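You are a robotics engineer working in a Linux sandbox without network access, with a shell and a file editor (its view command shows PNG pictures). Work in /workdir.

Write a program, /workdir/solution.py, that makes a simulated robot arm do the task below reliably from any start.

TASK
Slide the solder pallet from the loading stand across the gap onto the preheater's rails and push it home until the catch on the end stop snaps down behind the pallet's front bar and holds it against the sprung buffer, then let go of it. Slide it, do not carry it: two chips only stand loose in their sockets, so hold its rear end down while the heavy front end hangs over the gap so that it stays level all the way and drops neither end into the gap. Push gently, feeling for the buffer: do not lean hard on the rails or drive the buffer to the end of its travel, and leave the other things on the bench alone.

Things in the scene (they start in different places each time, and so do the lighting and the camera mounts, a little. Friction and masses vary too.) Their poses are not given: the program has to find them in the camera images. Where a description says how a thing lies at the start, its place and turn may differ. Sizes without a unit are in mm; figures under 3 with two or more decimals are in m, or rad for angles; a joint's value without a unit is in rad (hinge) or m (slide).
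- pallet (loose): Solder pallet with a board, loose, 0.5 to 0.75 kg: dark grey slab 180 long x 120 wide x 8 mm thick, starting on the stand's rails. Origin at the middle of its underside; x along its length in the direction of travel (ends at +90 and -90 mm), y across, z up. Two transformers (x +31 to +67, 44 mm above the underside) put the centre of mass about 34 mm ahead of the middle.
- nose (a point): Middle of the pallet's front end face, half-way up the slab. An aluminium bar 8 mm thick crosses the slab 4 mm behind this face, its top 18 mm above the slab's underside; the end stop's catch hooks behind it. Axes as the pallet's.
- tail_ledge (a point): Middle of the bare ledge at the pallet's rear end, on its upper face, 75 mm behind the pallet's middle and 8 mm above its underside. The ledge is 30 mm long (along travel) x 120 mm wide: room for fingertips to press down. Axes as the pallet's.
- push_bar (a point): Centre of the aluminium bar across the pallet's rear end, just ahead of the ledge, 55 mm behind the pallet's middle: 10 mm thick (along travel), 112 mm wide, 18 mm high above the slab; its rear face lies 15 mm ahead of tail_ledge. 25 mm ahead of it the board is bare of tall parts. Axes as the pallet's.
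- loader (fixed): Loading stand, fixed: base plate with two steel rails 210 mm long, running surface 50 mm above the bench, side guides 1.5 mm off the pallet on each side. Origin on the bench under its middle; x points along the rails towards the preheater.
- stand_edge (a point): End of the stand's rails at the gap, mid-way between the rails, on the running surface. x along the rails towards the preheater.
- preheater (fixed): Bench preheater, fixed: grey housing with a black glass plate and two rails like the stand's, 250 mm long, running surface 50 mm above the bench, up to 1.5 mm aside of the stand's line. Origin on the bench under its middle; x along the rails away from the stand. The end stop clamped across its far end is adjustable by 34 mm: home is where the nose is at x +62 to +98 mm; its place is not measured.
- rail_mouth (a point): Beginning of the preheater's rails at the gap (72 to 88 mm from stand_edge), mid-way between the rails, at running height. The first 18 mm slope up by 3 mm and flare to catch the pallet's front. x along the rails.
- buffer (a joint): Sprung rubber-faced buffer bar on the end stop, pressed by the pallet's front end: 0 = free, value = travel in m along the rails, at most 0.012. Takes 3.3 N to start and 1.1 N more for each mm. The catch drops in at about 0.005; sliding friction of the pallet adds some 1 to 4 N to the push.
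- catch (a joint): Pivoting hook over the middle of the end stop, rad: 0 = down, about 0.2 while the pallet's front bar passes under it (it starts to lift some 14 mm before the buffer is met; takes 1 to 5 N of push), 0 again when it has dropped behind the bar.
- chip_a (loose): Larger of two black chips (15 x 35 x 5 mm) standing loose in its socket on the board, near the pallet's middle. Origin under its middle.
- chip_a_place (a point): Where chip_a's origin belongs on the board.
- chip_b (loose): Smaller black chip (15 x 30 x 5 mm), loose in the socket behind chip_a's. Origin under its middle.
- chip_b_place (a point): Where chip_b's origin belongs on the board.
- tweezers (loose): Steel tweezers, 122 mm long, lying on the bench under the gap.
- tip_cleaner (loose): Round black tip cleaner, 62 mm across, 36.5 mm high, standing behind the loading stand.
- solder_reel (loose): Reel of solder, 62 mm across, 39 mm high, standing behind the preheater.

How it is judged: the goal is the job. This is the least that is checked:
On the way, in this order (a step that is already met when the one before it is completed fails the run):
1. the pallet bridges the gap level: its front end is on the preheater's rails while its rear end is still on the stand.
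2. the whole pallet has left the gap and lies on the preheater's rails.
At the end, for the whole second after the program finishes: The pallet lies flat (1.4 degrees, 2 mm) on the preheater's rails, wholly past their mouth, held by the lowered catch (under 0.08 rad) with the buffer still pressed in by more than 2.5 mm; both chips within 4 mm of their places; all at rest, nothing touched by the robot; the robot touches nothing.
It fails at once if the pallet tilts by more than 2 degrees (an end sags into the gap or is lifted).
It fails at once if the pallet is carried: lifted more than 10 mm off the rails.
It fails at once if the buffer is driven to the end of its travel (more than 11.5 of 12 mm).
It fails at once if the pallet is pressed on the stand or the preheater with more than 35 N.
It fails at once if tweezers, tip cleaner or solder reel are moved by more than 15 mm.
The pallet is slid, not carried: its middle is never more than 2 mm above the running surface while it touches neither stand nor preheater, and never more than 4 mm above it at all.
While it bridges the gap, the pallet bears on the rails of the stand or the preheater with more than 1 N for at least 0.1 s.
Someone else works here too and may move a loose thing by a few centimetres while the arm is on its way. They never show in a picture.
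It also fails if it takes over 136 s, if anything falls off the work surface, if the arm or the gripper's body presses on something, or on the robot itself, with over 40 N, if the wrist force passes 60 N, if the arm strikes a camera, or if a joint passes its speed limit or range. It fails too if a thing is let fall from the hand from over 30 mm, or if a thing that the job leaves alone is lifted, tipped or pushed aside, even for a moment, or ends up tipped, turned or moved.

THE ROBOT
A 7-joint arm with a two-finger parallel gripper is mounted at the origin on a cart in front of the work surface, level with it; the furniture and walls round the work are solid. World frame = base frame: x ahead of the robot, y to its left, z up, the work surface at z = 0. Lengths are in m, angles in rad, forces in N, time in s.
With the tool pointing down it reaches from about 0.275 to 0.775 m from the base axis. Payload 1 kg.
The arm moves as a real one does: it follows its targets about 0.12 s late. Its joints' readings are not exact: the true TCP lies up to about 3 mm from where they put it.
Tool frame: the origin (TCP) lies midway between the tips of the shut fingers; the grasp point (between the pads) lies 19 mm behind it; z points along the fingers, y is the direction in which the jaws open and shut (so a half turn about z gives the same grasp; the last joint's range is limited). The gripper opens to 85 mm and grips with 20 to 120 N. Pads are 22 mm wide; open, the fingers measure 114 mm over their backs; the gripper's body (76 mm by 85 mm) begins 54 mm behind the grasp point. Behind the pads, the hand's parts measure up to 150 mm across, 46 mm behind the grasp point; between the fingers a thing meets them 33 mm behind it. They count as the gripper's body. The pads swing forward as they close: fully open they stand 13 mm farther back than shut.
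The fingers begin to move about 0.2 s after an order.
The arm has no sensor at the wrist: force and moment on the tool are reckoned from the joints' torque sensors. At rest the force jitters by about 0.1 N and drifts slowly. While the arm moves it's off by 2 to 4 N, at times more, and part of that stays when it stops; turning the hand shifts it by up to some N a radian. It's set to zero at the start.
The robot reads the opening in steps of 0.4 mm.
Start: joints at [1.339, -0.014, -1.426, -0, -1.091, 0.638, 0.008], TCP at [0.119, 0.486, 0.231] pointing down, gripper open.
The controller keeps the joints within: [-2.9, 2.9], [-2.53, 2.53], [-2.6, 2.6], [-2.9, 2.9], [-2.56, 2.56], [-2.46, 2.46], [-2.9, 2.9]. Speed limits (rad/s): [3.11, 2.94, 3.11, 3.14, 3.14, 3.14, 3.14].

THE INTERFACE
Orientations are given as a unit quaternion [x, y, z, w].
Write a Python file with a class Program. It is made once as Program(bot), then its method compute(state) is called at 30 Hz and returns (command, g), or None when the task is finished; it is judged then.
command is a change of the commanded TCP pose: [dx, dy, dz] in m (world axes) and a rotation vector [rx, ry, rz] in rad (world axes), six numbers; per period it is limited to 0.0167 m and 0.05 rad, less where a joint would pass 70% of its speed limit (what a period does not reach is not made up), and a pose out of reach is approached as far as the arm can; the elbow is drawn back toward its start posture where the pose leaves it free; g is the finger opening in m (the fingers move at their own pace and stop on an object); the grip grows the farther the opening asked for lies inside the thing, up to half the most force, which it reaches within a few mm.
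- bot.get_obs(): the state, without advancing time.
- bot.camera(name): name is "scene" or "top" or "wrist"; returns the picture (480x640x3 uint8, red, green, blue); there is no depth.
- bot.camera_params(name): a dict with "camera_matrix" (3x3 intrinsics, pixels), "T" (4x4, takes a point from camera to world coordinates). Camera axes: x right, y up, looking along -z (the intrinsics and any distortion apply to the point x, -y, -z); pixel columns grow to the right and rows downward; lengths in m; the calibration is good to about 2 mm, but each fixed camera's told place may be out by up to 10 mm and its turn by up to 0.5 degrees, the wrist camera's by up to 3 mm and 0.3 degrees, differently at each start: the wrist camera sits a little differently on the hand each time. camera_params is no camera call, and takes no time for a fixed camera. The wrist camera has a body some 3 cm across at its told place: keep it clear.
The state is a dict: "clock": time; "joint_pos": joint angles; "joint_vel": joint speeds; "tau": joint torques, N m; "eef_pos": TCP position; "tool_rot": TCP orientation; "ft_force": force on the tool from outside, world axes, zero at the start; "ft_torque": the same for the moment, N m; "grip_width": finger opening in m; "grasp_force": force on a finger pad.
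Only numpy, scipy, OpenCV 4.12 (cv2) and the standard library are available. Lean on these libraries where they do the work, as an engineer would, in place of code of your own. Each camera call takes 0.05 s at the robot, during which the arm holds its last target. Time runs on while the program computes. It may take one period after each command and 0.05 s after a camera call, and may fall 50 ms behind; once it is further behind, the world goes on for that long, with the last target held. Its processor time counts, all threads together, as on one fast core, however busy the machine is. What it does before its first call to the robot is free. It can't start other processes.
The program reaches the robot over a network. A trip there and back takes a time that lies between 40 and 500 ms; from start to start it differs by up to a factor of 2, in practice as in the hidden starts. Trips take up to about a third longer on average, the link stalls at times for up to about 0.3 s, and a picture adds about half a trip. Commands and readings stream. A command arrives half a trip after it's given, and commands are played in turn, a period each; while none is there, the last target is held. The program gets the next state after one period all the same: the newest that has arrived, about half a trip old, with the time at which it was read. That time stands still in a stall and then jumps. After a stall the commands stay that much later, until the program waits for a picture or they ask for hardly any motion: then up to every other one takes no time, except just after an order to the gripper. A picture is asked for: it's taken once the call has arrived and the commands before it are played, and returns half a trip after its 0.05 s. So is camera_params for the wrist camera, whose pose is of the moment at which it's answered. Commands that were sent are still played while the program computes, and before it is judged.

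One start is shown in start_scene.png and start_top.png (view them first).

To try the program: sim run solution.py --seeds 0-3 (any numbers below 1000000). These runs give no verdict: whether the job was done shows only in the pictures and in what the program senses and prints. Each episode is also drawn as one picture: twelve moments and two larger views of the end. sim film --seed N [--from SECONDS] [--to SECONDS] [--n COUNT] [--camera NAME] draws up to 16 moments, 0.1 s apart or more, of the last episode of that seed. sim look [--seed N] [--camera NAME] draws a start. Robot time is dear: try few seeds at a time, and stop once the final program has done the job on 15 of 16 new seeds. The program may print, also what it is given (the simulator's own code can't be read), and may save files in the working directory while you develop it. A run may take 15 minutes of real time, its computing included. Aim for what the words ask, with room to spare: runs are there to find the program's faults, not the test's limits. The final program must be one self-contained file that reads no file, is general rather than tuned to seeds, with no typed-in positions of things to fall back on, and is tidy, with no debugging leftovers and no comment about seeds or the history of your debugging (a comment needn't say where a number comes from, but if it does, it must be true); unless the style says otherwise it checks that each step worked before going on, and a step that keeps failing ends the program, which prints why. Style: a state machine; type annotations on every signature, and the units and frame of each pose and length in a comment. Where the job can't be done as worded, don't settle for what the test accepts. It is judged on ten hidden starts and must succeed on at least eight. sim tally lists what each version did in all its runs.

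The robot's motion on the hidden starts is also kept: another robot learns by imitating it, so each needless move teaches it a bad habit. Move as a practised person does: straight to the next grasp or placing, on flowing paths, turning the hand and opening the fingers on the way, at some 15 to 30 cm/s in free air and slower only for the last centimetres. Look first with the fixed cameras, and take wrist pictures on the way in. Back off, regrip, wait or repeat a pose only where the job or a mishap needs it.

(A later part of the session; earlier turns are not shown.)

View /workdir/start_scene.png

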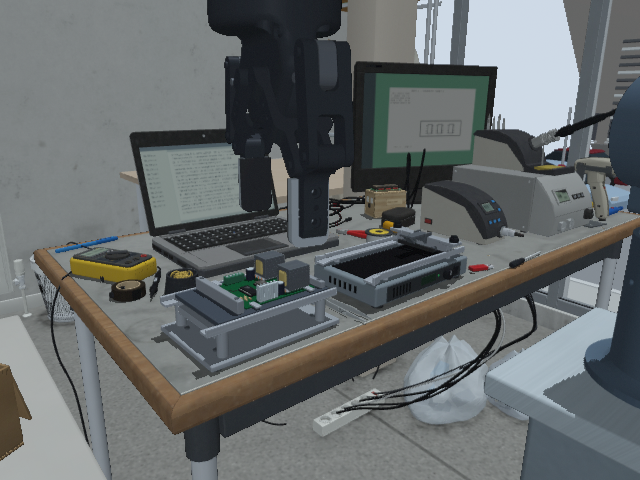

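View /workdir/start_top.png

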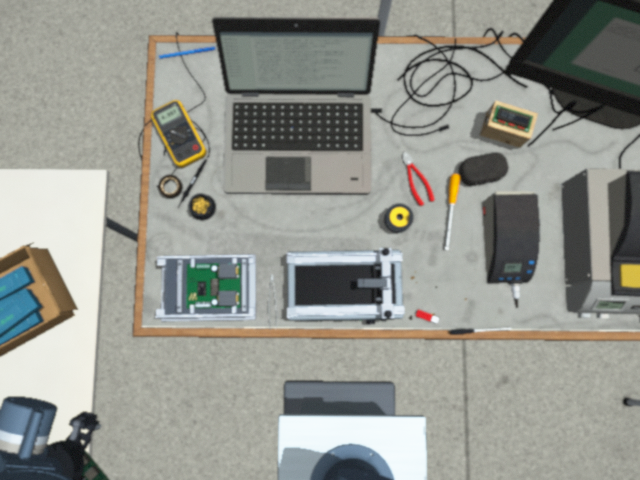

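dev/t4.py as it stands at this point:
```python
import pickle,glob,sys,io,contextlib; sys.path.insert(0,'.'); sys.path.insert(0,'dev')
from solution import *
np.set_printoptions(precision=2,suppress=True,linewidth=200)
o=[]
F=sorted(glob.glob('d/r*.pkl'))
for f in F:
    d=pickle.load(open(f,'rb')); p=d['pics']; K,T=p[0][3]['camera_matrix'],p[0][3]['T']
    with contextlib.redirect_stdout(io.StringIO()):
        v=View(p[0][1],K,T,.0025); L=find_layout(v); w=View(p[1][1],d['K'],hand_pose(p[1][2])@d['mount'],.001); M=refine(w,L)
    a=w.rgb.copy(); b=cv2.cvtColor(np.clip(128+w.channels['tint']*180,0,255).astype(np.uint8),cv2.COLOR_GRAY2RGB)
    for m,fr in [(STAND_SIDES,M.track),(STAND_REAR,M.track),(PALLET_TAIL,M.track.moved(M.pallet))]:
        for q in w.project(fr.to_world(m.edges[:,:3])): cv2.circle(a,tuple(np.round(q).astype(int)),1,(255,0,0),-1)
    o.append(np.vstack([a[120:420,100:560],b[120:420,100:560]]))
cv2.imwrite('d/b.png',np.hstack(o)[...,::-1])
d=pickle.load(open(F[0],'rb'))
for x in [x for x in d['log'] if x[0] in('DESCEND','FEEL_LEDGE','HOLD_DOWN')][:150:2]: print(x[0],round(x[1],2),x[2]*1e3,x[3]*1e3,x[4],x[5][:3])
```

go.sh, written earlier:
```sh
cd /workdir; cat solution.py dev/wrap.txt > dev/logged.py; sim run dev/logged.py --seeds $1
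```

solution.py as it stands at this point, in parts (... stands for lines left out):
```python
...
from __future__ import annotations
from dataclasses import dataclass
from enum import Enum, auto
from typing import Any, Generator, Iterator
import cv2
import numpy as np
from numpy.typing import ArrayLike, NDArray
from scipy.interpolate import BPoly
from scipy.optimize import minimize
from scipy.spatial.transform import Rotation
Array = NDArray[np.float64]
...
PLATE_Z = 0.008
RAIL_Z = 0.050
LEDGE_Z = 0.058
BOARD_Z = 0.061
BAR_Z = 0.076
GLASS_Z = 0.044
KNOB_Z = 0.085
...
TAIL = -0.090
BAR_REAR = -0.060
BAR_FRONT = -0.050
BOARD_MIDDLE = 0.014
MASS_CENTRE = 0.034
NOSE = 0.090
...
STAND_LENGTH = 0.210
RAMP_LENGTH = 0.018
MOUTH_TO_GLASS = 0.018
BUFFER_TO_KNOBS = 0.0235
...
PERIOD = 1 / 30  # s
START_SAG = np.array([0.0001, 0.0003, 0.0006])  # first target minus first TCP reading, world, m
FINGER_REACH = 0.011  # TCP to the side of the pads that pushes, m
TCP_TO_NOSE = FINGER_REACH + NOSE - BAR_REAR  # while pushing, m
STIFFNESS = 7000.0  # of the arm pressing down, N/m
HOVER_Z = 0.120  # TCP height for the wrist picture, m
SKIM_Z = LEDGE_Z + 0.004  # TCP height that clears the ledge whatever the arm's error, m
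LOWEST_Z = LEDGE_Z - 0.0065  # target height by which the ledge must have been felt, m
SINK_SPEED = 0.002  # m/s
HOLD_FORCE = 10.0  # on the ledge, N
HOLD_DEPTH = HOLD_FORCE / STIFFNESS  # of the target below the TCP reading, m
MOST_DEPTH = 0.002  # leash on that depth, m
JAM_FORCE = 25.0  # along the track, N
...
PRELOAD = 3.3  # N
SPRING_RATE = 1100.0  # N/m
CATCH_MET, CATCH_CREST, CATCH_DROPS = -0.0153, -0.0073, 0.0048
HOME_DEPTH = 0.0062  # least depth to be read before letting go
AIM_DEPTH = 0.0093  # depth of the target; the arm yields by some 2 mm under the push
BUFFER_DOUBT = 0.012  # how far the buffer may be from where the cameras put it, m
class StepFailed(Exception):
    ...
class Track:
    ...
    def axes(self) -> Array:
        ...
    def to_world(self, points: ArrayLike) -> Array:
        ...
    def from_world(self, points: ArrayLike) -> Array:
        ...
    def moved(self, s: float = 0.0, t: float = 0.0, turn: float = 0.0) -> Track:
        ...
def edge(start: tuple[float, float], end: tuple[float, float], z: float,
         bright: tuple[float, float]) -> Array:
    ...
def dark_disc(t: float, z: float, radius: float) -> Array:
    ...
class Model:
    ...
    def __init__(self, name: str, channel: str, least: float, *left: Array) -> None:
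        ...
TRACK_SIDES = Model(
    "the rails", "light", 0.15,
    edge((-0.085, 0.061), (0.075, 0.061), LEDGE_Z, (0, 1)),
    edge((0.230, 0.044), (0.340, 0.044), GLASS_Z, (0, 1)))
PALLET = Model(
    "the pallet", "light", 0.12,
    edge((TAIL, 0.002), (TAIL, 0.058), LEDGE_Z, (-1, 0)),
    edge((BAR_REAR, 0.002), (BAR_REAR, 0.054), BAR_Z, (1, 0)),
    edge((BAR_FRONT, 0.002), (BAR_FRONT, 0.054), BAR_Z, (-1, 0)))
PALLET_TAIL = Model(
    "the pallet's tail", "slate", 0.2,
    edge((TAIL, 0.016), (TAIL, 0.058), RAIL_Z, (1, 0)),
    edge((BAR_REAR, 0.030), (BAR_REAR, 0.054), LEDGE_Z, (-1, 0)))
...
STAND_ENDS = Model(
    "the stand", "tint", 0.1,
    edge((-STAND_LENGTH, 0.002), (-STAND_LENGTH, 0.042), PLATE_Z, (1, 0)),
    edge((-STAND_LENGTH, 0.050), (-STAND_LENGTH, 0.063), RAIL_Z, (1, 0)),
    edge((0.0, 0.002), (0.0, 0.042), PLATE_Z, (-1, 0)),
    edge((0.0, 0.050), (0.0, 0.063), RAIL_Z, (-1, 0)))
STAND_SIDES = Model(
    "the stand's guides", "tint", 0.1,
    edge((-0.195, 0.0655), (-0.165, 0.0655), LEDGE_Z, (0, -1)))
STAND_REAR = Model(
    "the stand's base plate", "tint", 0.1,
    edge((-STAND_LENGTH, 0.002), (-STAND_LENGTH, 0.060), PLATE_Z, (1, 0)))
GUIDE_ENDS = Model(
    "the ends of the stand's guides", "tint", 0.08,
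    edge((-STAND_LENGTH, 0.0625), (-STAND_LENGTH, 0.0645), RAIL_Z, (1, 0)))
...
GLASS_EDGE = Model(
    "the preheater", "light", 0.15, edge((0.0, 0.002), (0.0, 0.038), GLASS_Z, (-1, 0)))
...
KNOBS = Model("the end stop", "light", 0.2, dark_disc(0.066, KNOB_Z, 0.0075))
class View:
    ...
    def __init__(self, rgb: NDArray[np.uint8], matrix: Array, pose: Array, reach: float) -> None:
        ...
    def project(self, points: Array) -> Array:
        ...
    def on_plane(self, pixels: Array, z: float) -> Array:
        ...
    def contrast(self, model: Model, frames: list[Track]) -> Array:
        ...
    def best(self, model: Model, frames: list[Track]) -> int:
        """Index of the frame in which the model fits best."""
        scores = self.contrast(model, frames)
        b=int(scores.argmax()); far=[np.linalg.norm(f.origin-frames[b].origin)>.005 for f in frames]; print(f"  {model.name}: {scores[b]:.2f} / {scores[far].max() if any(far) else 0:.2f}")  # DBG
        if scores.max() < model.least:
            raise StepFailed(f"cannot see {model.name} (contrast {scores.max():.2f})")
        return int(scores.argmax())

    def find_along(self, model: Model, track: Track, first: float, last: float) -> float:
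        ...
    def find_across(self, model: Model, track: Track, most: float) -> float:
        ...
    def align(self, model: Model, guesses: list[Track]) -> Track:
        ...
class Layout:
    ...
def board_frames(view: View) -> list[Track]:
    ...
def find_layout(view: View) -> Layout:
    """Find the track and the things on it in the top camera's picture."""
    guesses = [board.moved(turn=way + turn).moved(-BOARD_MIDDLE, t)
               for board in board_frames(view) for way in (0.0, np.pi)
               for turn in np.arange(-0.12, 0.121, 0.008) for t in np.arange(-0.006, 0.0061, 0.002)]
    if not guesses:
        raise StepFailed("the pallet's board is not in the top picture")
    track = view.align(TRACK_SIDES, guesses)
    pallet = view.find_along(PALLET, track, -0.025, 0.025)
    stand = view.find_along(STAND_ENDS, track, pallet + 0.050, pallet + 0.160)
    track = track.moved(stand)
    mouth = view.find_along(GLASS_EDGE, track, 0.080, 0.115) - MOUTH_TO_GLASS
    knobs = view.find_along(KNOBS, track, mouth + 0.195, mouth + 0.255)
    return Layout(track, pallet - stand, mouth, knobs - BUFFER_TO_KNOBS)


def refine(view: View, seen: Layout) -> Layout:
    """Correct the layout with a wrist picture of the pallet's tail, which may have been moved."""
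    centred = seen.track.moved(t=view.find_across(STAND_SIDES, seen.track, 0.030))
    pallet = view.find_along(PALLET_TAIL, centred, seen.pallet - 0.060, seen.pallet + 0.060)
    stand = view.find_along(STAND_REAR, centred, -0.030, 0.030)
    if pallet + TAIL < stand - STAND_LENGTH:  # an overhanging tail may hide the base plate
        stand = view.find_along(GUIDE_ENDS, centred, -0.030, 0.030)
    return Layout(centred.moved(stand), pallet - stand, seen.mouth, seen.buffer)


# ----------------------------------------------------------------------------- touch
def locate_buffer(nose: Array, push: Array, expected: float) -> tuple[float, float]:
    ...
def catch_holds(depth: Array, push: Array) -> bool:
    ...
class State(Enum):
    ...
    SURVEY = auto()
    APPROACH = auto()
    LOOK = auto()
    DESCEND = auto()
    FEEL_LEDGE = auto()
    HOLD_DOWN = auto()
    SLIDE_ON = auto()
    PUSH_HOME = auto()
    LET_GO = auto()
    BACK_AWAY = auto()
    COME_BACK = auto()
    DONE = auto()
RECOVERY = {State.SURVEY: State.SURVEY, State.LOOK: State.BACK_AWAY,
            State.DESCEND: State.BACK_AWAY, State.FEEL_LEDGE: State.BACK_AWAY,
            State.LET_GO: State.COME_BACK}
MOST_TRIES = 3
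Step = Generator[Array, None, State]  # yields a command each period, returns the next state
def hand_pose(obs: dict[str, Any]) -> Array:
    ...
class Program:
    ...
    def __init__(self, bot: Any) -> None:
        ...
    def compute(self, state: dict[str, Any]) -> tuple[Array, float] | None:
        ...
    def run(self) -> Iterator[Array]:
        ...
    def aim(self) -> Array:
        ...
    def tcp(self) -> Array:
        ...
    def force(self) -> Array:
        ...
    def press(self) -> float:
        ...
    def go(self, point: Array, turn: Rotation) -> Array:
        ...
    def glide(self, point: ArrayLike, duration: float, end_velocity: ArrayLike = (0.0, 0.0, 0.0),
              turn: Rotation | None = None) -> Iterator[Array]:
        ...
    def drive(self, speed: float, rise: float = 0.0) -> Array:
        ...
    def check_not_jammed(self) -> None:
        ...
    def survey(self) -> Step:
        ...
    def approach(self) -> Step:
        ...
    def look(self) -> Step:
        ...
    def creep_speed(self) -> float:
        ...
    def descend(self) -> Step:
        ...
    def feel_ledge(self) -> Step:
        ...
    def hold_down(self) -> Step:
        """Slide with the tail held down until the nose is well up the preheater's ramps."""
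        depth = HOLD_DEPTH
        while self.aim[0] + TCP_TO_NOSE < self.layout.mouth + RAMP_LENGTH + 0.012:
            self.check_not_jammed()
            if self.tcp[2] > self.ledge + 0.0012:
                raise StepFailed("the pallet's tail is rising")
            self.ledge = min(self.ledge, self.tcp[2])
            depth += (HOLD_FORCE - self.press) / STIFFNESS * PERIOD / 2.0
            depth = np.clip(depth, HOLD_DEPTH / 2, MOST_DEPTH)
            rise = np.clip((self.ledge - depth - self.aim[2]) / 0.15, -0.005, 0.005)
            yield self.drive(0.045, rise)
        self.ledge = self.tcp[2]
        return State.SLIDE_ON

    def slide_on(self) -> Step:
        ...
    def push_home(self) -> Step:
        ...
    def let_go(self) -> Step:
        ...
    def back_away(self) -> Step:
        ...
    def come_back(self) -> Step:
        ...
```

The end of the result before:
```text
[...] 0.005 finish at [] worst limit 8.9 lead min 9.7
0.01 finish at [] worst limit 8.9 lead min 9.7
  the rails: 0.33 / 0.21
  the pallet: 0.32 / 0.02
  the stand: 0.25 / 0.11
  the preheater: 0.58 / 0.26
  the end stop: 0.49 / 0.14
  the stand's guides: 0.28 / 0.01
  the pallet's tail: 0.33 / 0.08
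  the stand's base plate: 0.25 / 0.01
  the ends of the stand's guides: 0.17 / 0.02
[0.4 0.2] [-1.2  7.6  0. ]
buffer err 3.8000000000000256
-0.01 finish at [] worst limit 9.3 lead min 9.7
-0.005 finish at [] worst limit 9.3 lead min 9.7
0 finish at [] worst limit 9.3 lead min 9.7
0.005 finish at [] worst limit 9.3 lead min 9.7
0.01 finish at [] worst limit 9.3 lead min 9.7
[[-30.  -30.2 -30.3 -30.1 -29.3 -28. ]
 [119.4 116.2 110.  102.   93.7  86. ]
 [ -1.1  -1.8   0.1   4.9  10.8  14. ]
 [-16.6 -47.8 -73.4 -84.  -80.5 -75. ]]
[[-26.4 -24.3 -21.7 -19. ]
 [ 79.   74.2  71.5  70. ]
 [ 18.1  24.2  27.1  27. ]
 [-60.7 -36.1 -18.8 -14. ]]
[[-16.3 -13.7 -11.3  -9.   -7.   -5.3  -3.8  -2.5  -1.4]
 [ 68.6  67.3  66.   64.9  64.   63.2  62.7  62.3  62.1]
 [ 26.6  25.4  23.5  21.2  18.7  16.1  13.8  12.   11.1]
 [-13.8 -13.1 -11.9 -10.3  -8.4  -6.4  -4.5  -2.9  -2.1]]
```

```bash
cd /workdir; cat > dev/edit5.py <<'E'
s=open('solution.py').read()
def rep(a,b):
    global s
    assert s.count(a)==1,(a,s.count(a)); s=s.replace(a,b)
rep('''    stand = view.find_along(STAND_REAR, centred, -0.030, 0.030)
    if pallet + TAIL < stand - STAND_LENGTH:  # an overhanging tail may hide the base plate
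        stand = view.find_along(GUIDE_ENDS, centred, -0.030, 0.030)
''','''    try:
        stand = view.find_along(GUIDE_ENDS, centred, -0.030, 0.030)
    except StepFailed:  # seen from one side, a guide's end merges with the base plate below it
        stand = view.find_along(STAND_REAR, centred, -0.030, 0.030)
''')
rep('''print(f"  {model.name}: {scores[b]:.2f} / {scores[far].max() if any(far) else 0:.2f}")''','''print(f"{model.name[4:]}: {scores[b]:.2f}/{scores[far].max() if any(far) else 0:.2f}", end="; ")''')
open('solution.py','w').write(s)
E
python3 dev/edit5.py; mv d/r*.pkl d/old; sh dev/go.sh 3,5,6,7 | grep -v drawn; python3 dev/plot.py 4
```

View /workdir/d/a.png

```text
seed 3: ran (21.41 s)
  peaks (forces smoothed over 0.04 s; joint_speed as a share of its limit): {'wrist_N': 15.7, 'joint_speed': 0.22}
  printed:
    rails: 0.30/0.13; pallet: 0.27/0.03; stand: 0.20/0.13; preheater: 0.43/0.13; end stop: 0.45/0.17; stand's guides: 0.30/0.02; pallet's tail: 0.53/0.18; ends of the stand's guides: 0.20/0.02; DBG -0.00039999999999995595 1.9807747773518662 12.24582258964124
    The pallet is home and the catch holds it.
    pallet -0.10189999999999844 ledge 0.057326734487410574 t 19.675
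    /workdir/d/r1799226455.183.pkl
seed 5: ran (21.62 s)
  peaks (forces smoothed over 0.04 s; joint_speed as a share of its limit): {'wrist_N': 15.62, 'joint_speed': 0.22}
  printed:
    rails: 0.33/0.21; pallet: 0.26/0.03; stand: 0.33/0.12; preheater: 0.52/0.24; end stop: 0.49/0.18; stand's guides: 0.25/0.02; pallet's tail: 0.46/0.23; ends of the stand's guides: 0.23/0.02; DBG 0.006800000000000028 3.4839842551479387 12.193183566998284
    The pallet is home and the catch holds it.
    pallet -0.10819999999999835 ledge 0.057334869305931284 t 19.8667
    /workdir/d/r1799226454.343.pkl
seed 6: ran (22.06 s, 0.05 s of it while the program computed)
  peaks (forces smoothed over 0.04 s; joint_speed as a share of its limit): {'wrist_N': 16.53, 'joint_speed': 0.21}
  printed:
    rails: 0.28/0.08; pallet: 0.25/0.01; stand: 0.26/0.11; preheater: 0.43/0.16; end stop: 0.44/0.18; stand's guides: 0.33/0.01; pallet's tail: 0.58/0.31; ends of the stand's guides: 0.28/0.03; DBG 0.00040000000000001146 3.0718648540039286 12.82963036990546
    The pallet is home and the catch holds it.
    pallet -0.10919999999999828 ledge 0.05733200966019799 t 20.15
    /workdir/d/r1799226458.197.pkl
seed 7: ran (23.14 s, 0.05 s of it while the program computed)
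  peaks (forces smoothed over 0.04 s; joint_speed as a share of its limit): {'wrist_N': 13.8, 'joint_speed': 0.2}
  printed:
    rails: 0.34/0.19; pallet: 0.30/0.03; stand: 0.28/0.24; preheater: 0.53/0.21; end stop: 0.50/0.22; stand's guides: 0.24/0.01; pallet's tail: 0.57/0.23; ends of the stand's guides: 0.21/0.03; DBG 0.0020000000000000573 2.4479491483017943 12.116742322883896
    The pallet is home and the catch holds it.
    pallet -0.1048999999999982 ledge 0.0573014087719782 t 21.25
    /workdir/d/r1799226459.804.pkl
4 run
6454.343.pkl depth max 8.5 buf-vision 6.8 press max 13.8 push max 14.1 side 5.0 press min over gap 10.1 press at 175 -0.8 z rise in hold 0.07
6455.183.pkl depth max 7.6 buf-vision -0.4 press max 12.1 push max 13.3 side 2.7 press min over gap 7.4 press at 175 -4.1 z rise in hold 0.05
6458.197.pkl depth max 7.6 buf-vision 0.4 press max 14.0 push max 13.9 side 5.1 press min over gap 10.5 press at 175 -1.3 z rise in hold 0.08
6459.804.pkl depth max 7.2 buf-vision 2.0 press max 12.6 push max 13.1 side 2.2 press min over gap 8.4 press at 175 -0.7 z rise in hold 0.05
```

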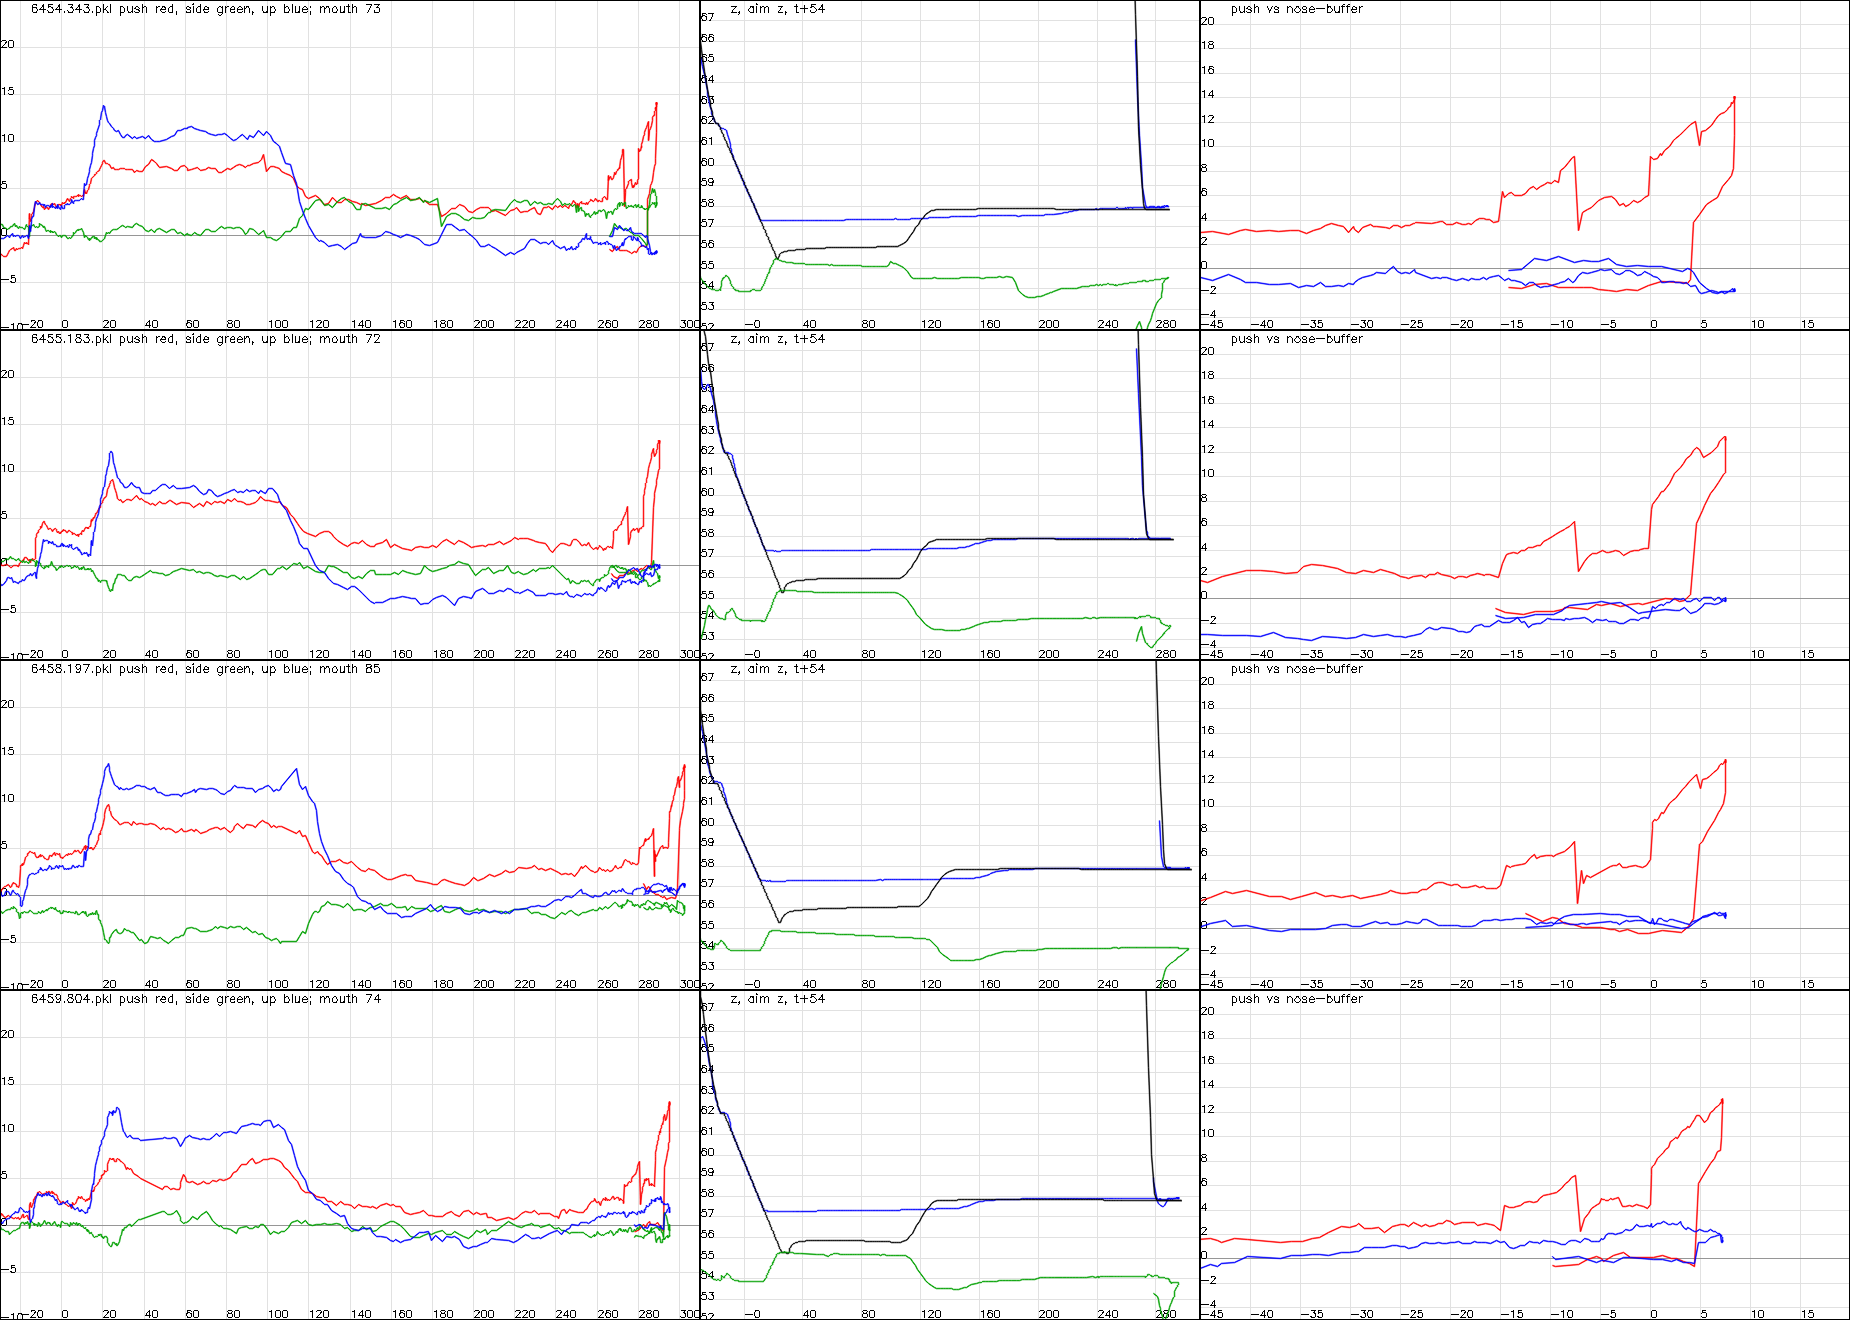

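```bash
cd /workdir; cat > dev/t5.py <<'E'
import pickle,glob,sys,io,contextlib; sys.path.insert(0,'.')
from solution import *
src=open('dev/plot.py').read(); exec(src[:src.index('rows=[]')])
rows=[]
for f in sorted(glob.glob('d/r*.pkl'))[-4:]:
    d=pickle.load(open(f,'rb')); l=d['log']; t=np.array([x[1] for x in l]); P=np.array([x[3] for x in l]); A=np.array([x[2] for x in l])
    t,i=np.unique(t,return_index=True); P=P[i]; v=np.linalg.norm(P[3:]-P[:-3],axis=1)/(t[3:]-t[:-3]); va=np.linalg.norm(np.diff(A,axis=0),axis=1)*30
    p=d['pics']; vw=View(p[0][1],p[0][3]['camera_matrix'],p[0][3]['T'],.0025); L=find_layout(vw); s=np.arange(-.05,.06,.0005); c=vw.contrast(STAND_ENDS,[L.track.moved(x) for x in s])
    rows.append(np.hstack([panel([(t[2:-1],v*1e3,(255,0,0)),([x[1] for x in l[1:]],va*1e3,(0,0,0))],(0,22),(0,120),1300,250,'speed',1,20),panel([(s*1e3,c,(0,0,255))],(-50,60),(-.3,.4),500,250,'stand',10,.1)]))
cv2.imwrite('d/b.png',np.vstack(rows))
E
python3 dev/t5.py >/dev/null; sim film --seed 6 --from 9 --to 14 --n 6 --camera scene
```

View /workdir/d/b.png

```text
picture: /workdir/pics/part_0_6.png
```

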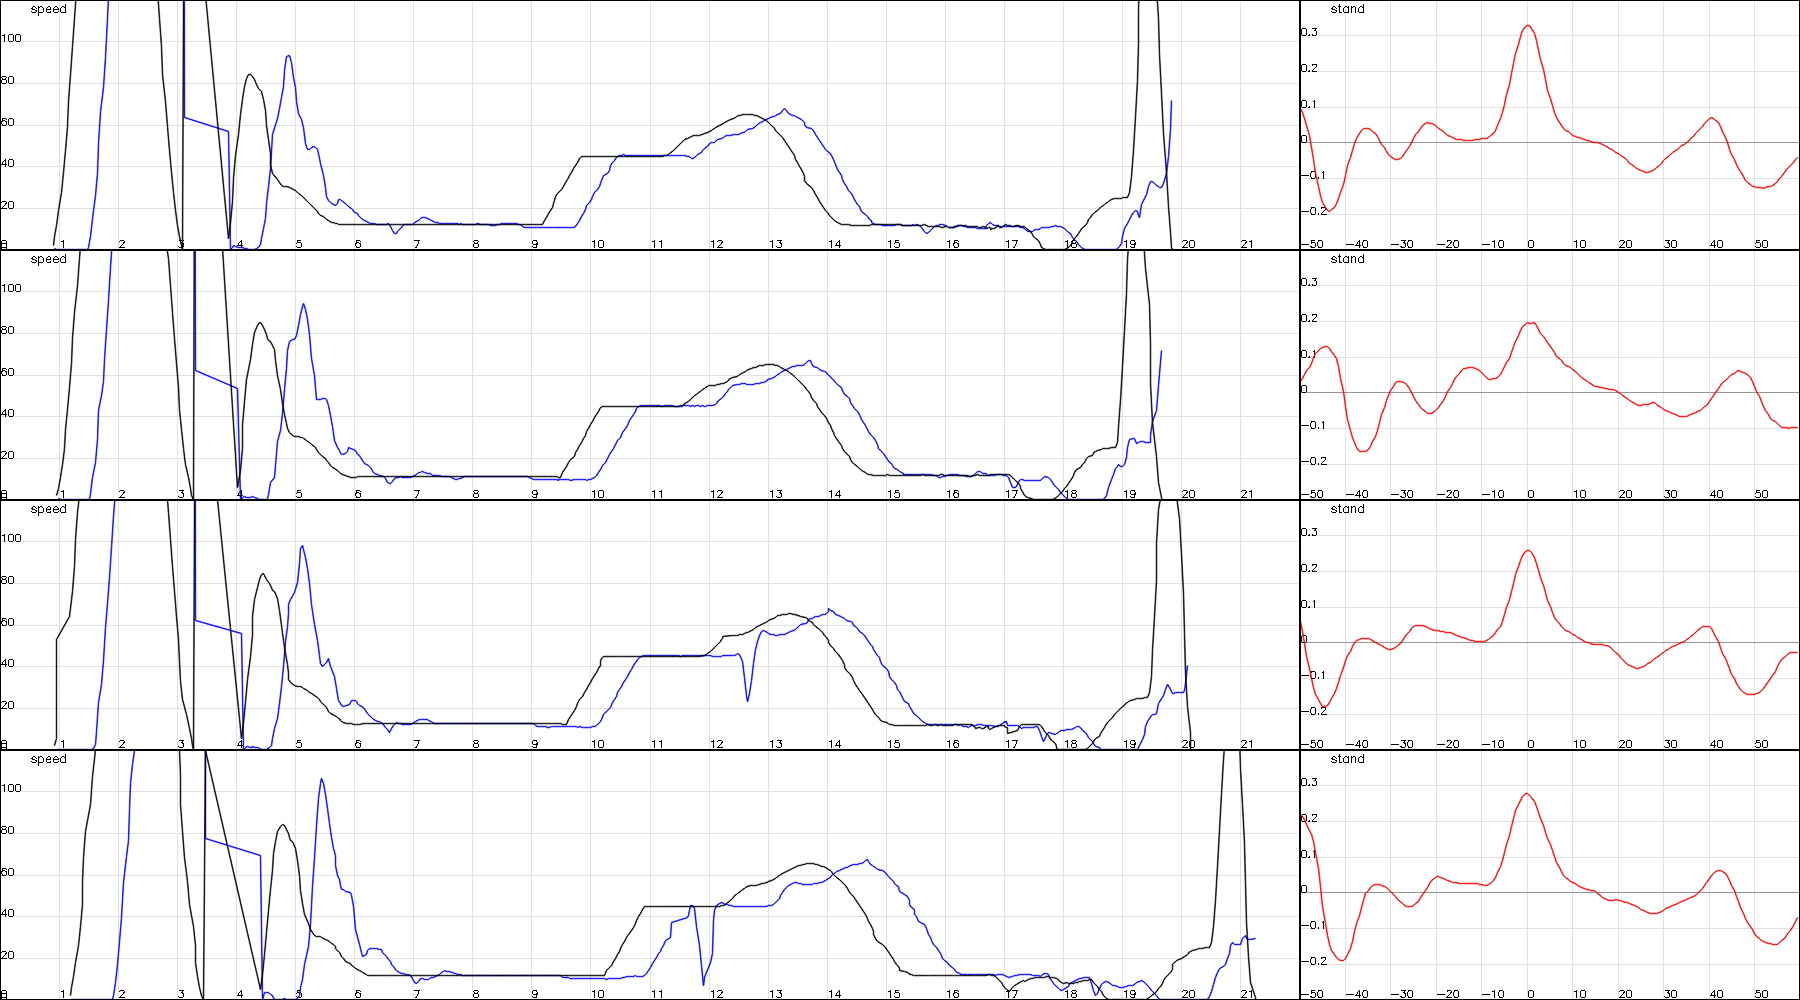

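```bash
cd /workdir; sed -i 's/pallet + 0.050, pallet + 0.160/pallet + 0.075, pallet + 0.135/; s/RAMP_LENGTH + 0.012:/RAMP_LENGTH + 0.018:/' solution.py
cat > dev/mis.txt <<'E'

_Q=Program
class Program(_Q):
    first=True; shallow=True
    def approach(self):
        if self.first:
            self.first=False; stale=self.layout
            yield from super().approach(); yield from self.look()
            b=self.layout.pallet+BAR_REAR-FINGER_REACH
            yield from self.glide((b-.015,0,.068),1.5); yield from self.glide((b+.030,0,.068),2.5); yield from self.glide((b,0,.068),1); yield from self.glide((b-.02,0,.14),1)
            print('moved from',self.layout.pallet); self.layout=stale
        return (yield from super().approach())
    def push_home(self):
        global AIM_DEPTH,HOME_DEPTH,PRELOAD
        if not self.shallow: return (yield from super().push_home())
        self.shallow=False; AIM_DEPTH=.0050; g=super().push_home()
        n=0
        for c in g:
            yield c
            n+=(self.tcp[0]+TCP_TO_NOSE>self.buffer+.0025 and self.tcp[0]+TCP_TO_NOSE>self.layout.buffer-.002)
            if n>3: break
        AIM_DEPTH=.0093
        return State.LET_GO
E
mv d/r*.pkl d/old; cat solution.py dev/mis.txt dev/wrap.txt > dev/mis.py; sim run dev/mis.py --seeds 8,9 | grep -v drawn; python3 dev/plot.py 2
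```

View /workdir/d/a.png

View /workdir/pics/part_0_6.png

```text
seed 8: ran (31.11 s, 0.06 s of it while the program computed)
  peaks (forces smoothed over 0.04 s; joint_speed as a share of its limit): {'wrist_N': 12.02, 'joint_speed': 0.2}
  printed:
    rails: 0.35/0.24; pallet: 0.27/0.06; stand: 0.53/0.28; preheater: 0.52/0.20; end stop: 0.50/0.23; stand's guides: 0.42/0.01; pallet's tail: 0.52/0.36; ends of the stand's guides: 0.31/0.04; moved from -0.10599999999999828
    stand's guides: 0.07/0.01; LOOK failed, trying again: cannot see the stand's guides (contrast 0.07)
    stand's guides: 0.39/0.01; pallet's tail: 0.38/0.31; ends of the stand's guides: 0.29/0.11; The pallet is home and the catch holds it.
    pallet -0.13119999999999898 ledge 0.057249428428279105 t 29.4083
    /workdir/d/r1799226551.041.pkl
seed 9: ran (29.71 s, 0.05 s of it while the program computed)
  peaks (forces smoothed over 0.04 s; joint_speed as a share of its limit): {'wrist_N': 17.16, 'joint_speed': 0.21}
  printed:
    rails: 0.36/0.11; pallet: 0.27/0.03; stand: 0.31/0.12; preheater: 0.52/0.23; end stop: 0.38/0.17; stand's guides: 0.34/0.01; pallet's tail: 0.36/0.20; ends of the stand's guides: 0.23/0.02; moved from -0.10879999999999805
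    stand's guides: 0.27/0.01; pallet's tail: 0.23/0.21; ends of the stand's guides: 0.26/0.02; The pallet is home and the catch holds it.
    pallet -0.07879999999999726 ledge 0.05731826146552414 t 27.9417
    /workdir/d/r1799226548.712.pkl
2 run
6548.712.pkl depth max 4.0 buf-vision 2.4 press max 12.7 push max 12.7 side 4.0 press min over gap 7.9 press at 175 -2.4 z rise in hold 0.10
6551.041.pkl depth max 4.0 buf-vision -2.4 press max 9.9 push max 12.0 side 6.1 press min over gap 6.4 press at 175 0.3 z rise in hold 0.11
```

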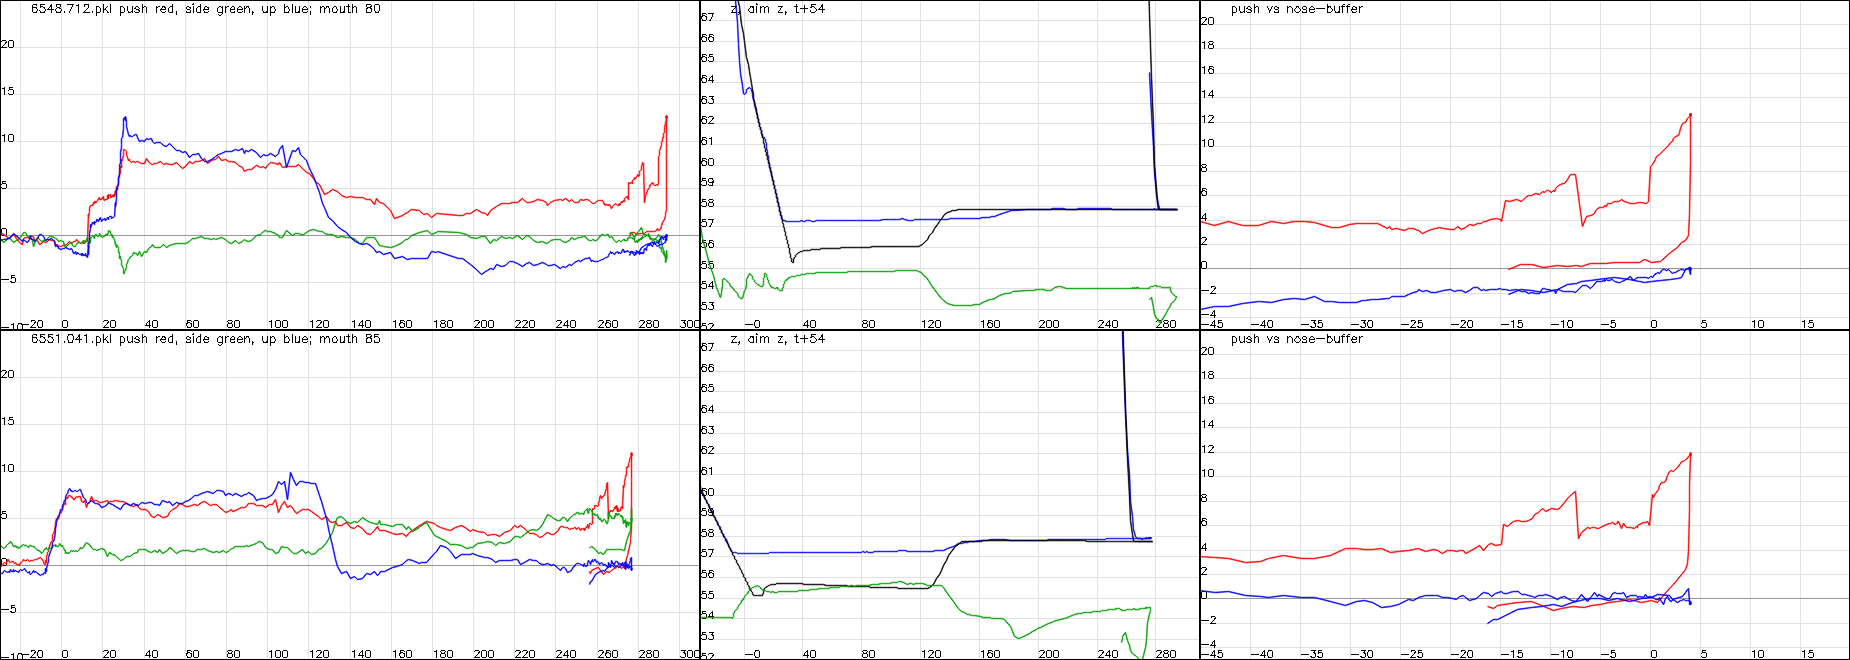

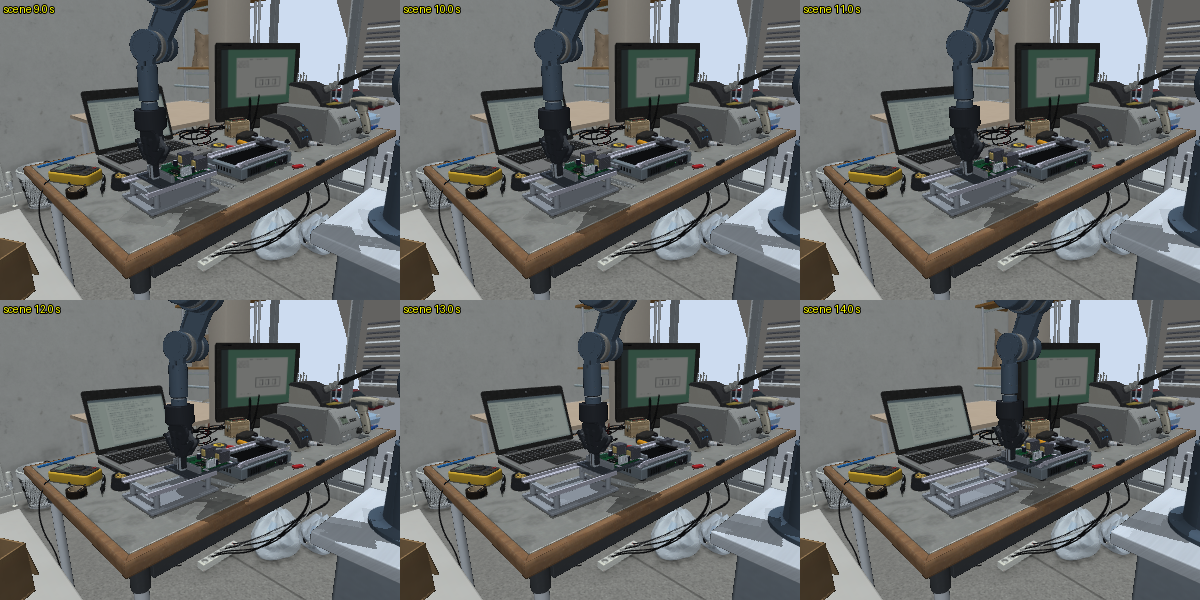

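```bash
cd /workdir; cat > dev/t4.py <<'E'
import pickle,glob,sys,io,contextlib; sys.path.insert(0,'.'); sys.path.insert(0,'dev')
from solution import *
o=[]
for f in sorted(glob.glob('d/r*.pkl')):
    d=pickle.load(open(f,'rb')); p=d['pics']; K,T=p[0][3]['camera_matrix'],p[0][3]['T']
    v=View(p[0][1],K,T,.0025); L=find_layout(v); print(L)
    for q in p[1:]:
        w=View(q[1],d['K'],hand_pose(q[2])@d['mount'],.001); a=w.rgb.copy(); b=cv2.cvtColor(np.clip(128+w.channels['tint']*150,0,255).astype(np.uint8),cv2.COLOR_GRAY2RGB)
        try:
            M=refine(w,L); print(M.pallet,L.track.from_world([*M.track.origin,0]))
            for m,fr in [(STAND_SIDES,M.track),(GUIDE_ENDS,M.track),(PALLET_TAIL,M.track.moved(M.pallet))]:
                for q in w.project(fr.to_world(m.edges[:,:3])): cv2.circle(a,tuple(np.round(q).astype(int)),1,(255,0,0),-1)
        except StepFailed as e: print(e)
        o.append(np.vstack([a[140:400,140:500],b[140:400,140:500]]))
cv2.imwrite('d/b.png',np.hstack(o)[...,::-1])
E
python3 dev/t4.py
```

View /workdir/d/b.png

```text
rails: 0.36/0.11; pallet: 0.27/0.03; stand: 0.31/0.12; preheater: 0.52/0.23; end stop: 0.38/0.17; Layout(track=Track(origin=array([0.49518444, 0.18757176]), yaw=np.float64(4.722144410428889)), pallet=-0.11100000000000002, mouth=0.07950000000000002, buffer=0.28750000000000003)
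stand's guides: 0.34/0.01; pallet's tail: 0.36/0.20; ends of the stand's guides: 0.23/0.02; -0.10879999999999805 [-1.56451457e-16 -8.20000000e-03  0.00000000e+00]
stand's guides: 0.27/0.01; pallet's tail: 0.23/0.21; ends of the stand's guides: 0.26/0.02; -0.07879999999999726 [-0.0018 -0.0076  0.    ]
rails: 0.35/0.24; pallet: 0.27/0.06; stand: 0.53/0.28; preheater: 0.52/0.20; end stop: 0.50/0.23; Layout(track=Track(origin=array([0.50726188, 0.25328595]), yaw=np.float64(4.752044952376099)), pallet=-0.10800000000000001, mouth=0.08450000000000002, buffer=0.275)
stand's guides: 0.42/0.01; pallet's tail: 0.52/0.36; ends of the stand's guides: 0.31/0.04; -0.10599999999999828 [-6.40000000e-03 -2.55898895e-16  0.00000000e+00]
stand's guides: 0.07/0.01; cannot see the stand's guides (contrast 0.07)
stand's guides: 0.39/0.01; pallet's tail: 0.38/0.31; ends of the stand's guides: 0.29/0.11; -0.13119999999999898 [-0.006  -0.0008  0.    ]
```

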